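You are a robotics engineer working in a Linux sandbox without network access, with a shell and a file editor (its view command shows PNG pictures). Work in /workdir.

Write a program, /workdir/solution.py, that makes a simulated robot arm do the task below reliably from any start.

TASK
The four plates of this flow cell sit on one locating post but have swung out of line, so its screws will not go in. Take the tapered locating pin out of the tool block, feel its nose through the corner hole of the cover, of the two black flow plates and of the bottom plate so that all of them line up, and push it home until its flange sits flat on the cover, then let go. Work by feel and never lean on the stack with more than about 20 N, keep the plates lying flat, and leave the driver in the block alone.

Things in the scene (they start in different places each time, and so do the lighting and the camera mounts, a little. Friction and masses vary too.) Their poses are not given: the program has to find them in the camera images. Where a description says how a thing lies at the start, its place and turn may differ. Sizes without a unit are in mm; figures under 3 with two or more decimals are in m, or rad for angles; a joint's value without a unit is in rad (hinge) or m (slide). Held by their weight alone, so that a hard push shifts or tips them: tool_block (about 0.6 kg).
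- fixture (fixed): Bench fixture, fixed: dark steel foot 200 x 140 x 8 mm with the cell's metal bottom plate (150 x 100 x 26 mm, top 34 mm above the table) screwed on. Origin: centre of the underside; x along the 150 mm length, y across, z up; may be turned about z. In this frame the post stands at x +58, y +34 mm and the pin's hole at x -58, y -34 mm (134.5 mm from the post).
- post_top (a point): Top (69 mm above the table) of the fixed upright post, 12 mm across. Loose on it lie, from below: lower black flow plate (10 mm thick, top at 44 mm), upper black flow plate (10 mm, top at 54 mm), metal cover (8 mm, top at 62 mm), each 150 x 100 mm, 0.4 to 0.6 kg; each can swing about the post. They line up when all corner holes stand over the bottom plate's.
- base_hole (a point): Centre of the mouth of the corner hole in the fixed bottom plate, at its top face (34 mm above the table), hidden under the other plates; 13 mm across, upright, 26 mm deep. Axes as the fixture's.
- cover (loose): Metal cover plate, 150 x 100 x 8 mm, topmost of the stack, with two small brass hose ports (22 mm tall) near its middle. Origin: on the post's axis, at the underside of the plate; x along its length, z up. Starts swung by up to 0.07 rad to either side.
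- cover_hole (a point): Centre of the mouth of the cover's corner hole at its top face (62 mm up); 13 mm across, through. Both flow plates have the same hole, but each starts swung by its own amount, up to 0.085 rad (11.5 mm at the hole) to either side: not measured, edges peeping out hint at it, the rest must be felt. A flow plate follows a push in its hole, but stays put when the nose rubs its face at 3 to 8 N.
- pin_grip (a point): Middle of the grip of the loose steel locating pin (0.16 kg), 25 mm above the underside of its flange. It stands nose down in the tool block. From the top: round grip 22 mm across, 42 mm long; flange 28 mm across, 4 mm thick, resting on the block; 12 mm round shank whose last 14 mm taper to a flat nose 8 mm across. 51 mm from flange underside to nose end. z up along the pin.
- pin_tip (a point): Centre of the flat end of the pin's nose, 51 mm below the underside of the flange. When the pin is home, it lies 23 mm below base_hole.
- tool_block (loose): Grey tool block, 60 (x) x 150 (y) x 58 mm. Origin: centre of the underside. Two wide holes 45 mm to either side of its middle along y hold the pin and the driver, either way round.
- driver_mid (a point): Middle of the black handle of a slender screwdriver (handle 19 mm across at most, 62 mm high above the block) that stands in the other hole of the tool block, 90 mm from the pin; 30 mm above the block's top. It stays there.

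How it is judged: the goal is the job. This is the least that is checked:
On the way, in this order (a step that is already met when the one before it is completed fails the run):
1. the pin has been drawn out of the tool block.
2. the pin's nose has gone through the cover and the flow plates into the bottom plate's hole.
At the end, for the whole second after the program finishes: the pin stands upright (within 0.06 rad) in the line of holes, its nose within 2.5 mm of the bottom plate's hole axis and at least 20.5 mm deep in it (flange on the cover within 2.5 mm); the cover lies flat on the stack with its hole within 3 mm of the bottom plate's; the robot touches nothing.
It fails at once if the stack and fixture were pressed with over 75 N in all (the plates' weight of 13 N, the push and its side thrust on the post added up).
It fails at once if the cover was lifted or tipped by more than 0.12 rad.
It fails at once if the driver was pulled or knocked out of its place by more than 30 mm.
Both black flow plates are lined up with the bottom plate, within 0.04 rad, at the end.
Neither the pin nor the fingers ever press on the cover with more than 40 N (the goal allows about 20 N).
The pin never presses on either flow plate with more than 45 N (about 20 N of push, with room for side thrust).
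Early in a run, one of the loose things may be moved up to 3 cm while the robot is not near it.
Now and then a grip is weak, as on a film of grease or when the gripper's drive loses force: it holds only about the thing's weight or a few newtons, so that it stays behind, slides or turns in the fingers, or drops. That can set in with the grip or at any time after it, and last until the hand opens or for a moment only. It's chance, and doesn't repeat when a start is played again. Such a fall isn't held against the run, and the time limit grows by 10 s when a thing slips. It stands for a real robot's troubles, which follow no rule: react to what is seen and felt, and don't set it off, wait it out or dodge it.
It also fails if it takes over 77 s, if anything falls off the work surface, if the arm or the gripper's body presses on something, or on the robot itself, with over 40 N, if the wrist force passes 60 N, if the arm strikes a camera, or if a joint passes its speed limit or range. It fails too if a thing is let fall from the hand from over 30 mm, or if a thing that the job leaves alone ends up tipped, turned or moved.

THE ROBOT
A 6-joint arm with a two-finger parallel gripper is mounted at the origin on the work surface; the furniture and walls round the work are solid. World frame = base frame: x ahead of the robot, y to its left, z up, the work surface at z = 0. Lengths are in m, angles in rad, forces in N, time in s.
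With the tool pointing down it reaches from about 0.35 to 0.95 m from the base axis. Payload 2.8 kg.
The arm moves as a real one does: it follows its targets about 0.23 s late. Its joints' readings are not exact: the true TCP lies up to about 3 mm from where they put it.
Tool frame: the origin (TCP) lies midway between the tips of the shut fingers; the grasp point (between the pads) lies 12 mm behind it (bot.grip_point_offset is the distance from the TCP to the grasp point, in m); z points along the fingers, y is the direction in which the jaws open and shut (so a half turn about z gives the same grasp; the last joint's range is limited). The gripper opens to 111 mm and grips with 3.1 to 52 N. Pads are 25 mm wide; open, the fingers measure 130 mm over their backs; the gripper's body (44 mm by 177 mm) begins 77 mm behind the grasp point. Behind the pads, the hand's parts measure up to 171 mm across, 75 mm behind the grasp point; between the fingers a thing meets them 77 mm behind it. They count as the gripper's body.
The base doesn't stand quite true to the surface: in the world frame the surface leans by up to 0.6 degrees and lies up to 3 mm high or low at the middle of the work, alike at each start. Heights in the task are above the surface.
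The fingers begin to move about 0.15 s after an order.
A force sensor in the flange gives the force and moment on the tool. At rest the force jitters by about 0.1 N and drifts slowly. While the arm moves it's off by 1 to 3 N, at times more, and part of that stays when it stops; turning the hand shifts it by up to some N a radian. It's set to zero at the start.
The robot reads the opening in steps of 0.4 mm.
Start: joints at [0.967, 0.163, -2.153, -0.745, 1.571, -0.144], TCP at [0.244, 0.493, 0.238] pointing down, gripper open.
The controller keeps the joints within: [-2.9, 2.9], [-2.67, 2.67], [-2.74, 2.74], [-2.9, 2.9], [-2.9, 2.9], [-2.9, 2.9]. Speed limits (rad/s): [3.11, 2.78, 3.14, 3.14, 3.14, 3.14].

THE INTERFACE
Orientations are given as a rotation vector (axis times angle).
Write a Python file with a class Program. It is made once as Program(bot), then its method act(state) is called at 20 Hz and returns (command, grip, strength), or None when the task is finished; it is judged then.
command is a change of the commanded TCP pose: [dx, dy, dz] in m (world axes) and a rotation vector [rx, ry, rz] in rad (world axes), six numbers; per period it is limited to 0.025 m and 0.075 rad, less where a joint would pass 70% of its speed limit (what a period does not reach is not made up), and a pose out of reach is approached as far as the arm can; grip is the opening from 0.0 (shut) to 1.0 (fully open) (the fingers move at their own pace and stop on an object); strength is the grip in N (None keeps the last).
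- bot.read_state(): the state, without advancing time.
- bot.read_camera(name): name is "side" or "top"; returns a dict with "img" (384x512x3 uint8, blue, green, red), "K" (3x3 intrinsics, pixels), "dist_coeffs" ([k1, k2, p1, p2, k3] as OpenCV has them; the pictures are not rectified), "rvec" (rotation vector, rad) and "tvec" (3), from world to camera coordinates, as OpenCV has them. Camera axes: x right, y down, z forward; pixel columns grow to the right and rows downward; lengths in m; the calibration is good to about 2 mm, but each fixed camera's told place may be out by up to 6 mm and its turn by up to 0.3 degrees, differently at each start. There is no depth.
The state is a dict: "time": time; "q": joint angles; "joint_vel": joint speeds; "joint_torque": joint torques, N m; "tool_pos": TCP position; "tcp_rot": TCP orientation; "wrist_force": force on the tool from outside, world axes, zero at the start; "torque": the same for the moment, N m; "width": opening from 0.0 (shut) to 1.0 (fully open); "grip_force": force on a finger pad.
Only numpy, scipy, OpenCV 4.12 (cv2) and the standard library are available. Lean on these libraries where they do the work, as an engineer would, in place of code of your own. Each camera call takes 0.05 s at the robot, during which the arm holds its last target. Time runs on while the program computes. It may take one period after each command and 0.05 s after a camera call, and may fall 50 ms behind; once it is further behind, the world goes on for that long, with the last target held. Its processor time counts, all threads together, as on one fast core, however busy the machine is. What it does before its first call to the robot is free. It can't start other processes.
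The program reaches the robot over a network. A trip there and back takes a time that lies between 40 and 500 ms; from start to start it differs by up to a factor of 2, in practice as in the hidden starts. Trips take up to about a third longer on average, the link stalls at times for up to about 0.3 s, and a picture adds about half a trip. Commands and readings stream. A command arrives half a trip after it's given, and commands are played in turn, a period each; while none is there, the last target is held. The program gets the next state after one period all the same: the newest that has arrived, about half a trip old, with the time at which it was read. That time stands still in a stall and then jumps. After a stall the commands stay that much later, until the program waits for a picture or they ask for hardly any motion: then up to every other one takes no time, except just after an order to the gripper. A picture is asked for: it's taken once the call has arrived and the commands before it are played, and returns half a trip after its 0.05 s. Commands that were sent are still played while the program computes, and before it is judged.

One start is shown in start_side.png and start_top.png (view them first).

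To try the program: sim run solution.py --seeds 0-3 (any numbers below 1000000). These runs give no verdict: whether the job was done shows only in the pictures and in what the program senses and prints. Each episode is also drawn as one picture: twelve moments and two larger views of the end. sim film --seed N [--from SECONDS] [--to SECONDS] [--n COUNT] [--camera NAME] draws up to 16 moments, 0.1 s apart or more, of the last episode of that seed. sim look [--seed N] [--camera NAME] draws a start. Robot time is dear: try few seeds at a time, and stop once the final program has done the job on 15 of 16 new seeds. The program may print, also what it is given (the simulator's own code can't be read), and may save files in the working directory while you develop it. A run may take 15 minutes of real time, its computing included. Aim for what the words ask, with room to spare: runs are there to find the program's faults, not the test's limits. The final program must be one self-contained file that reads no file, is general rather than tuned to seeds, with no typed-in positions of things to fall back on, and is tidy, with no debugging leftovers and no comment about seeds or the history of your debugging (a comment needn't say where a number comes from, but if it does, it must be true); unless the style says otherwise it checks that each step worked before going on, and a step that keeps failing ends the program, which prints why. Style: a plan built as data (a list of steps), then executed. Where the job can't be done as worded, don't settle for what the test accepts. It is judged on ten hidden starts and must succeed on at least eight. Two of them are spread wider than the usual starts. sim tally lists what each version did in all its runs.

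View /workdir/start_side.png

View /workdir/start_top.png

```bash
cd /workdir; ls -la; sim --help; sim run --help; sim look --help; sim film --help; nproc; python3 -V
```

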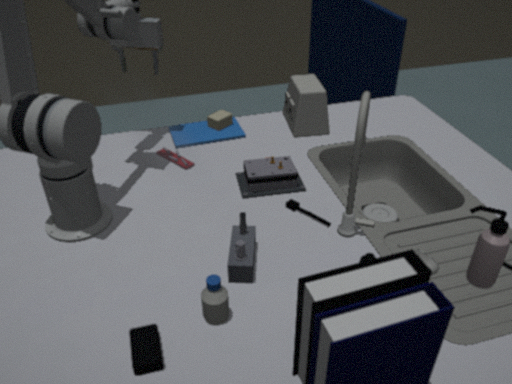

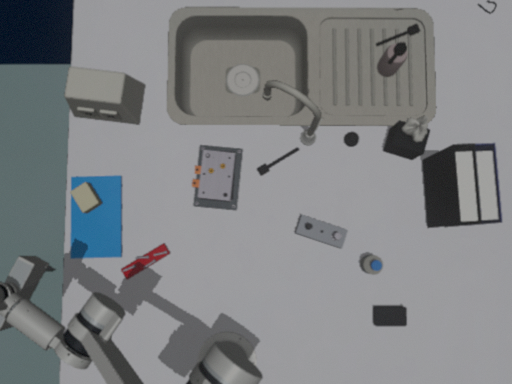

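```text
total 584
drwxr-xr-x  3 agent agent   4096 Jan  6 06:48 .
drwxr-xr-x 23 root  root    4096 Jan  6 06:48 ..
drwxr-xr-x  2 agent agent   4096 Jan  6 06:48 pics
-rw-r--r--  1 agent agent 334458 Jan  1  1970 start_side.png
-rw-r--r--  1 agent agent 247195 Jan  1  1970 start_top.png
usage: sim [-h] {run,look,film,tally} ...

positional arguments:
  {run,look,film,tally}

options:
  -h, --help            show this help message and exit
usage: sim run [-h] [--seeds SEEDS] [--film] program

positional arguments:
  program

options:
  -h, --help     show this help message and exit
  --seeds SEEDS
  --film
usage: sim look [-h] [--seed SEED] [--camera CAMERA]

options:
  -h, --help       show this help message and exit
  --seed SEED
  --camera CAMERA
usage: sim film [-h] [--seed SEED] [--from START] [--to STOP] [--n N]
                [--camera CAMERA]

options:
  -h, --help       show this help message and exit
  --seed SEED
  --from START
  --to STOP
  --n N
  --camera CAMERA
4
Python 3.13.15
```

```bash
cd /workdir; mkdir -p dev data; cat > dev/grab.py <<'E'
import numpy as np, pickle, time, os
class Program:
    def __init__(s, bot):
        s.bot=bot
        st=bot.read_state()
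        d={'state':st,'top':[],'side':[]}
        for i in range(3):
            for c in('top','side'):
                d[c].append(bot.read_camera(c)); print(c,bot.read_state()['time'])
        n=len([f for f in os.listdir('/workdir/data') if f.startswith('g')])
        pickle.dump(d,open('/workdir/data/g%03d.pkl'%n,'wb'))
        if n==0:
            print(st, bot.grip_point_offset, dir(bot))
        for c in('top','side'): print({k:np.round(v,4).tolist() for k,v in d[c][0].items() if k!='img'})
    def act(s,st): return None
E
sim run dev/grab.py --seeds 0-1; ls data pics; sim look --seed 2; python3 -c "import cv2,scipy,matplotlib;print(cv2.__version__)"
```

```text
seed 0: ran (2.18 s)
  peaks (forces smoothed over 0.04 s; joint_speed as a share of its limit): {'wrist_N': 0.02, 'joint_speed': 0.0}
  printed:
    top 0.1167
    side 0.2583
    top 0.4
    side 0.55
    top 0.6917
    side 0.8417
    {'K': [[518.1256, 0.0, 258.0547], [0.0, 518.1256, 194.4794], [0.0, 0.0, 1.0]], 'dist_coeffs': [-0.0207, 0.0, 0.0, 0.0, 0.0], 'rvec': [2.1885, -2.1823, 0.0867], 'tvec': [-0.0924, 0.5172, 1.5874]}
    {'K': [[478.002, 0.0, 254.5929], [0.0, 478.002, 194.5618], [0.0, 0.0, 1.0]], 'dist_coeffs': [-0.0285, 0.0, 0.0, 0.0, 0.0], 'rvec': [2.159, -0.3461, 0.1489], 'tvec': [-0.5051, 0.0956, 1.3296]}
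seed 1: ran (1.97 s)
  peaks (forces smoothed over 0.04 s; joint_speed as a share of its limit): {'wrist_N': 0.02, 'joint_speed': 0.0}
  printed:
    top 0.0917
    side 0.2083
    top 0.3167
    side 0.425
    top 0.5417
    side 0.6583
    {'time': 0.0, 'q': array([ 0.96660355,  0.16308506, -2.15382836, -0.74449908,  1.57080252,
           -0.14439514]), 'joint_vel': array([-0.00011717,  0.00022163, -0.00084535, -0.00132062,  0.00122588,
            0.00130349]), 'joint_torque': array([-6.54884734e-02, -2.27836083e+01,  1.66285865e+01, -4.36761209e+00,
            3.83042325e-03,  3.81994587e-03]), 'tool_pos': array([0.24381312, 0.4925033 , 0.23783593]), 'tcp_rot': array([ 2.66866874e+00,  1.65643580e+00, -2.33321661e-03]), 'wrist_force': array([0., 0., 0.]), 'torque': array([0.00827516, 0.00551646, 0.00311817]), 'grip_force': 0.0, 'width': 0.9996575342465752} 0.0115 ['MotionError', '__class__', '__delattr__', '__dict__', '__dir__', '__doc__', '__eq__', '__format__', '__ge__', '__getattribute__', '__getstate__', '__gt__', '__hash__', '__init__', '__init_subclass__', '__le__', '__lt__', '__module__', '__ne__', '__new__', '__reduce__', '__reduce_ex__', '__repr__', '__setattr__', '__sizeof__', '__str__', '__subclasshook__', '__weakref__', 'grip_point_offset', 'read_camera', 'read_state']
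    {'K': [[518.1256, 0.0, 258.0547], [0.0, 518.1256, 194.4794], [0.0, 0.0, 1.0]], 'dist_coeffs': [-0.0207, 0.0, 0.0, 0.0, 0.0], 'rvec': [2.1767, -2.2187, 0.0677], 'tvec': [-0.0985, 0.4856, 1.593]}
    {'K': [[478.002, 0.0, 254.5929], [0.0, 478.002, 194.5618], [0.0, 0.0, 1.0]], 'dist_coeffs': [-0.0285, 0.0, 0.0, 0.0, 0.0], 'rvec': [2.1957, -0.3255, 0.1462], 'tvec': [-0.511, 0.0662, 1.342]}
2 run
data:
g000.pkl
g001.pkl

pics:
picture: /workdir/pics/look_1.png
Traceback (most recent call last):
  File "<string>", line 1, in <module>
    import cv2,scipy,matplotlib;print(cv2.__version__)
    ^^^^^^^^^^^^^^^^^^^^^^^^^^^
ModuleNotFoundError: No module named 'matplotlib'
```

```bash
cd /workdir; sim run dev/grab.py --seeds 2-13 | grep -E "^seed|top 0.[0-2]|top" | head -60; cat > dev/mont.py <<'E'
import pickle,glob,cv2,numpy as np
D=[pickle.load(open(f,'rb')) for f in sorted(glob.glob('data/g*.pkl'))]
for c in('top','side'):
    ims=[d[c][0]['img'] for d in D[:12]]
    cv2.imwrite(f'pics/m_{c}.png',np.vstack([np.hstack(ims[i:i+3]) for i in range(0,12,3)]))
E
python3 dev/mont.py
```

View /workdir/pics/m_top.png

View /workdir/pics/m_side.png

```text
seed 2: ran (2.01 s)
    top 0.0917
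    top 0.3417
    top 0.5667
seed 3: ran (1.97 s)
    top 0.0917
    top 0.3167
    top 0.5417
seed 4: ran (2.13 s)
    top 0.1167
    top 0.3917
    top 0.6667
seed 5: ran (1.97 s)
    top 0.0917
    top 0.3167
    top 0.5417
seed 6: ran (1.97 s)
    top 0.0917
    top 0.3167
    top 0.55
seed 7: ran (1.97 s)
    top 0.0917
    top 0.3167
    top 0.5333
seed 8: ran (2.05 s)
    top 0.1
    top 0.35
    top 0.6
seed 9: ran (2.23 s)
    top 0.1167
    top 0.4083
    top 0.7
seed 10: ran (1.97 s)
    top 0.0917
    top 0.325
    top 0.55
seed 11: ran (1.97 s)
    top 0.0917
    top 0.325
    top 0.55
seed 12: ran (1.99 s)
    top 0.1
    top 0.325
    top 0.5583
seed 13: ran (1.97 s)
    top 0.0833
    top 0.325
    top 0.5417
```

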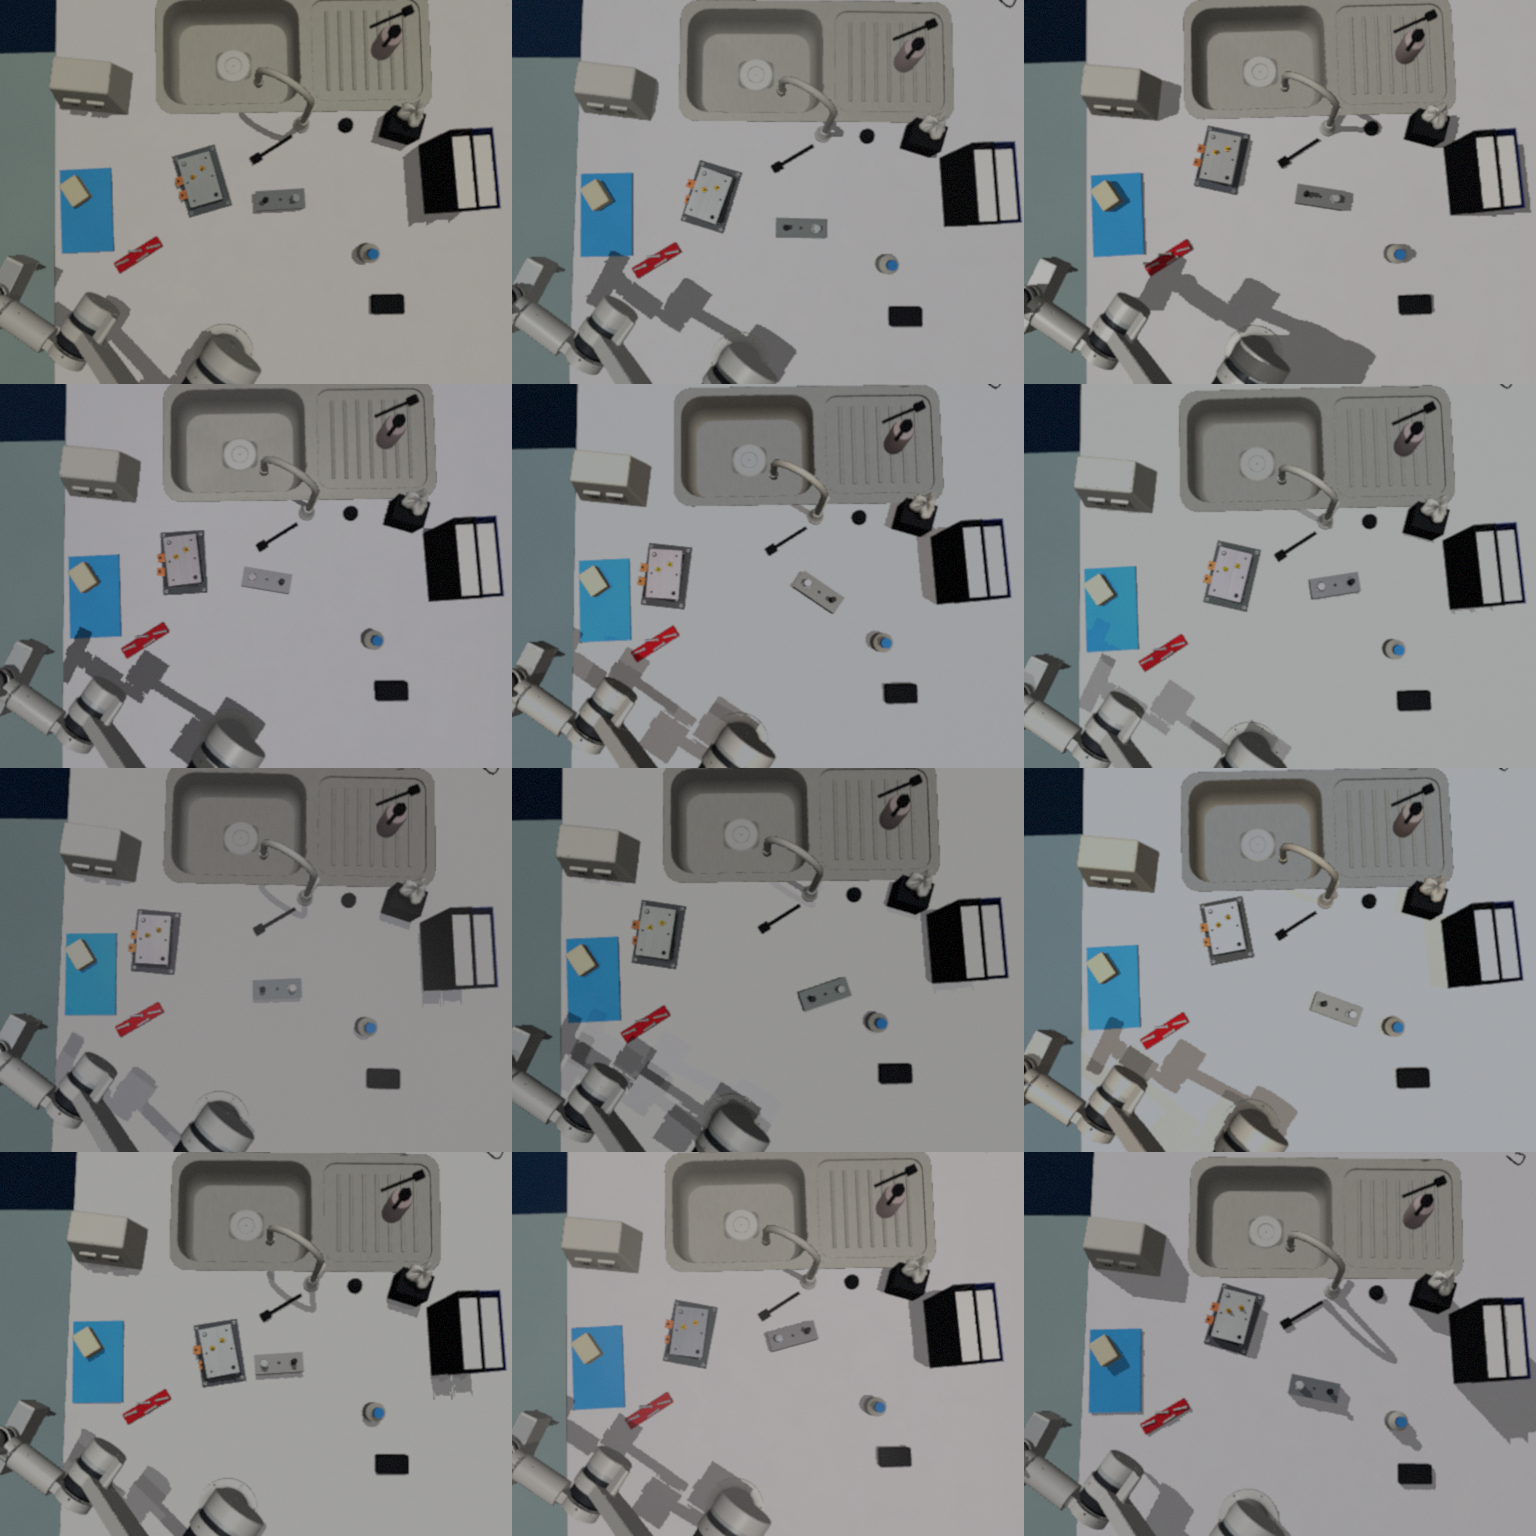

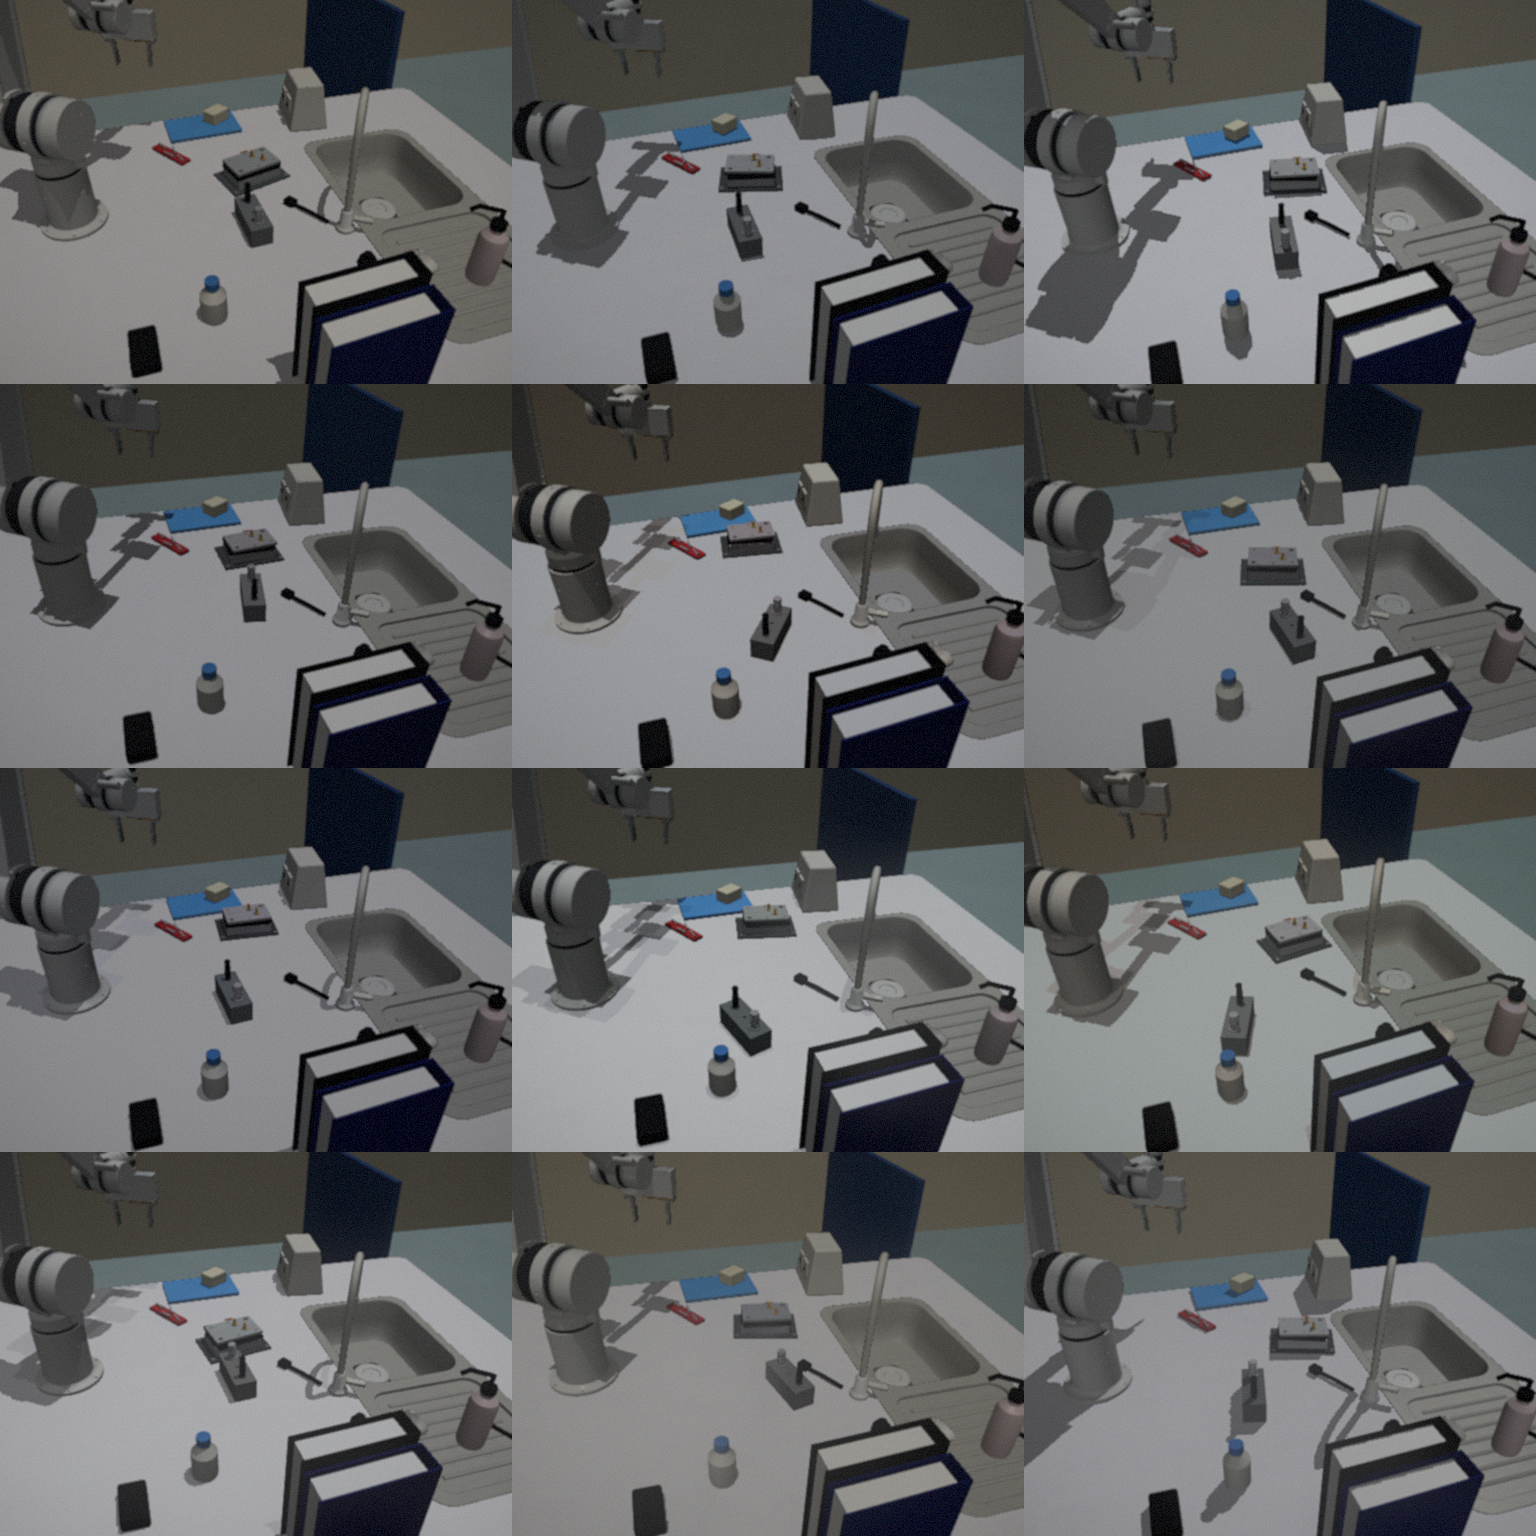

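```bash
cd /workdir; cat > dev/zoom.py <<'E'
import pickle,glob,cv2,numpy as np
D=[pickle.load(open(f,'rb')) for f in sorted(glob.glob('data/g*.pkl'))]
F=[(202,181),(199,197),(198,160),(184,178),(154,191),(207,192),(156,174),(147,166),(203,162),(219,200),(178,182),(210,167)]
B=[(278,200),(289,228),(300,197),(267,196),(305,208),(311,201),(277,222),(312,225),(312,240),(279,212),(279,183),(291,237)]
FS=[(252,168),(238,172),(270,176),(250,163),(239,154),(248,181),(246,152),(253,152),(270,168),(233,185),(253,168),(278,184)]
BS=[(253,215),(232,228),(260,238),(253,210),(259,245),(268,246),(233,222),(233,250),(214,252),(238,220),(278,226),(229,244)]
def cr(c,P,n):
    o=[]
    for d,p in zip(D,P):
        im=np.mean([x['img'] for x in d[c]],0)
        t=im[p[1]-40:p[1]+40,p[0]-40:p[0]+40]
        t=np.clip(t*220/np.percentile(t,98),0,255).astype(np.uint8)
        o.append(cv2.resize(t,None,fx=6,fy=6,interpolation=cv2.INTER_CUBIC))
    cv2.imwrite(f'pics/{n}.png',np.vstack([np.hstack(o[i:i+4]) for i in range(0,12,4)]))
cr('top',F,'zf');cr('top',B,'zb');cr('side',FS,'zfs');cr('side',BS,'zbs')
for c in('top','side'):
  a=np.array([x['img'] for x in D[0][c]],float);print(a.std(0,ddof=1).mean())
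  for d in D:
    x=d[c][0];R=cv2.Rodrigues(x['rvec'])[0];print(c,np.round(-R.T@np.ravel(x['tvec']),3),np.round(R[2],3))
E
python3 dev/zoom.py
```

View /workdir/pics/zf.png

View /workdir/pics/zb.png

View /workdir/pics/zfs.png

View /workdir/pics/zbs.png

```text
0.9201707460555928
top [ 0.397 -0.095  1.618] [ 0.054 -0.008 -0.999]
top [ 0.397 -0.084  1.622] [ 0.075 -0.004 -0.997]
top [ 0.384 -0.102  1.647] [ 0.073 -0.    -0.997]
top [ 0.399 -0.102  1.641] [ 0.06  -0.002 -0.998]
top [ 0.374 -0.096  1.644] [ 0.082 -0.007 -0.997]
top [ 0.399 -0.096  1.614] [ 0.076 -0.01  -0.997]
top [ 0.382 -0.115  1.645] [ 0.07   0.    -0.998]
top [ 0.398 -0.086  1.614] [ 0.06  -0.026 -0.998]
top [ 0.373 -0.09   1.636] [ 0.085 -0.015 -0.996]
top [ 0.371 -0.101  1.642] [ 0.085  0.008 -0.996]
top [ 0.386 -0.1    1.648] [ 0.069 -0.014 -0.998]
top [ 0.375 -0.098  1.616] [ 0.09  -0.002 -0.996]
top [ 0.378 -0.104  1.647] [ 0.079 -0.003 -0.997]
top [ 0.398 -0.11   1.624] [ 0.06   0.009 -0.998]
2.584865335373241
side [ 0.206 -1.138  0.854] [ 0.22   0.768 -0.601]
side [ 0.188 -1.143  0.831] [ 0.234  0.784 -0.574]
side [ 0.211 -1.143  0.849] [ 0.228  0.791 -0.568]
side [ 0.188 -1.146  0.846] [ 0.239  0.778 -0.581]
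side [ 0.217 -1.148  0.84 ] [ 0.207  0.794 -0.572]
side [ 0.195 -1.137  0.854] [ 0.241  0.775 -0.584]
side [ 0.191 -1.148  0.855] [ 0.231  0.782 -0.578]
side [ 0.19  -1.162  0.825] [ 0.231  0.795 -0.561]
side [ 0.217 -1.135  0.847] [ 0.23   0.771 -0.594]
side [ 0.207 -1.163  0.837] [ 0.225  0.792 -0.567]
side [ 0.203 -1.123  0.83 ] [ 0.222  0.79  -0.572]
side [ 0.193 -1.146  0.836] [ 0.23   0.797 -0.559]
side [ 0.211 -1.155  0.85 ] [ 0.224  0.79  -0.571]
side [ 0.215 -1.161  0.835] [ 0.227  0.796 -0.561]
```

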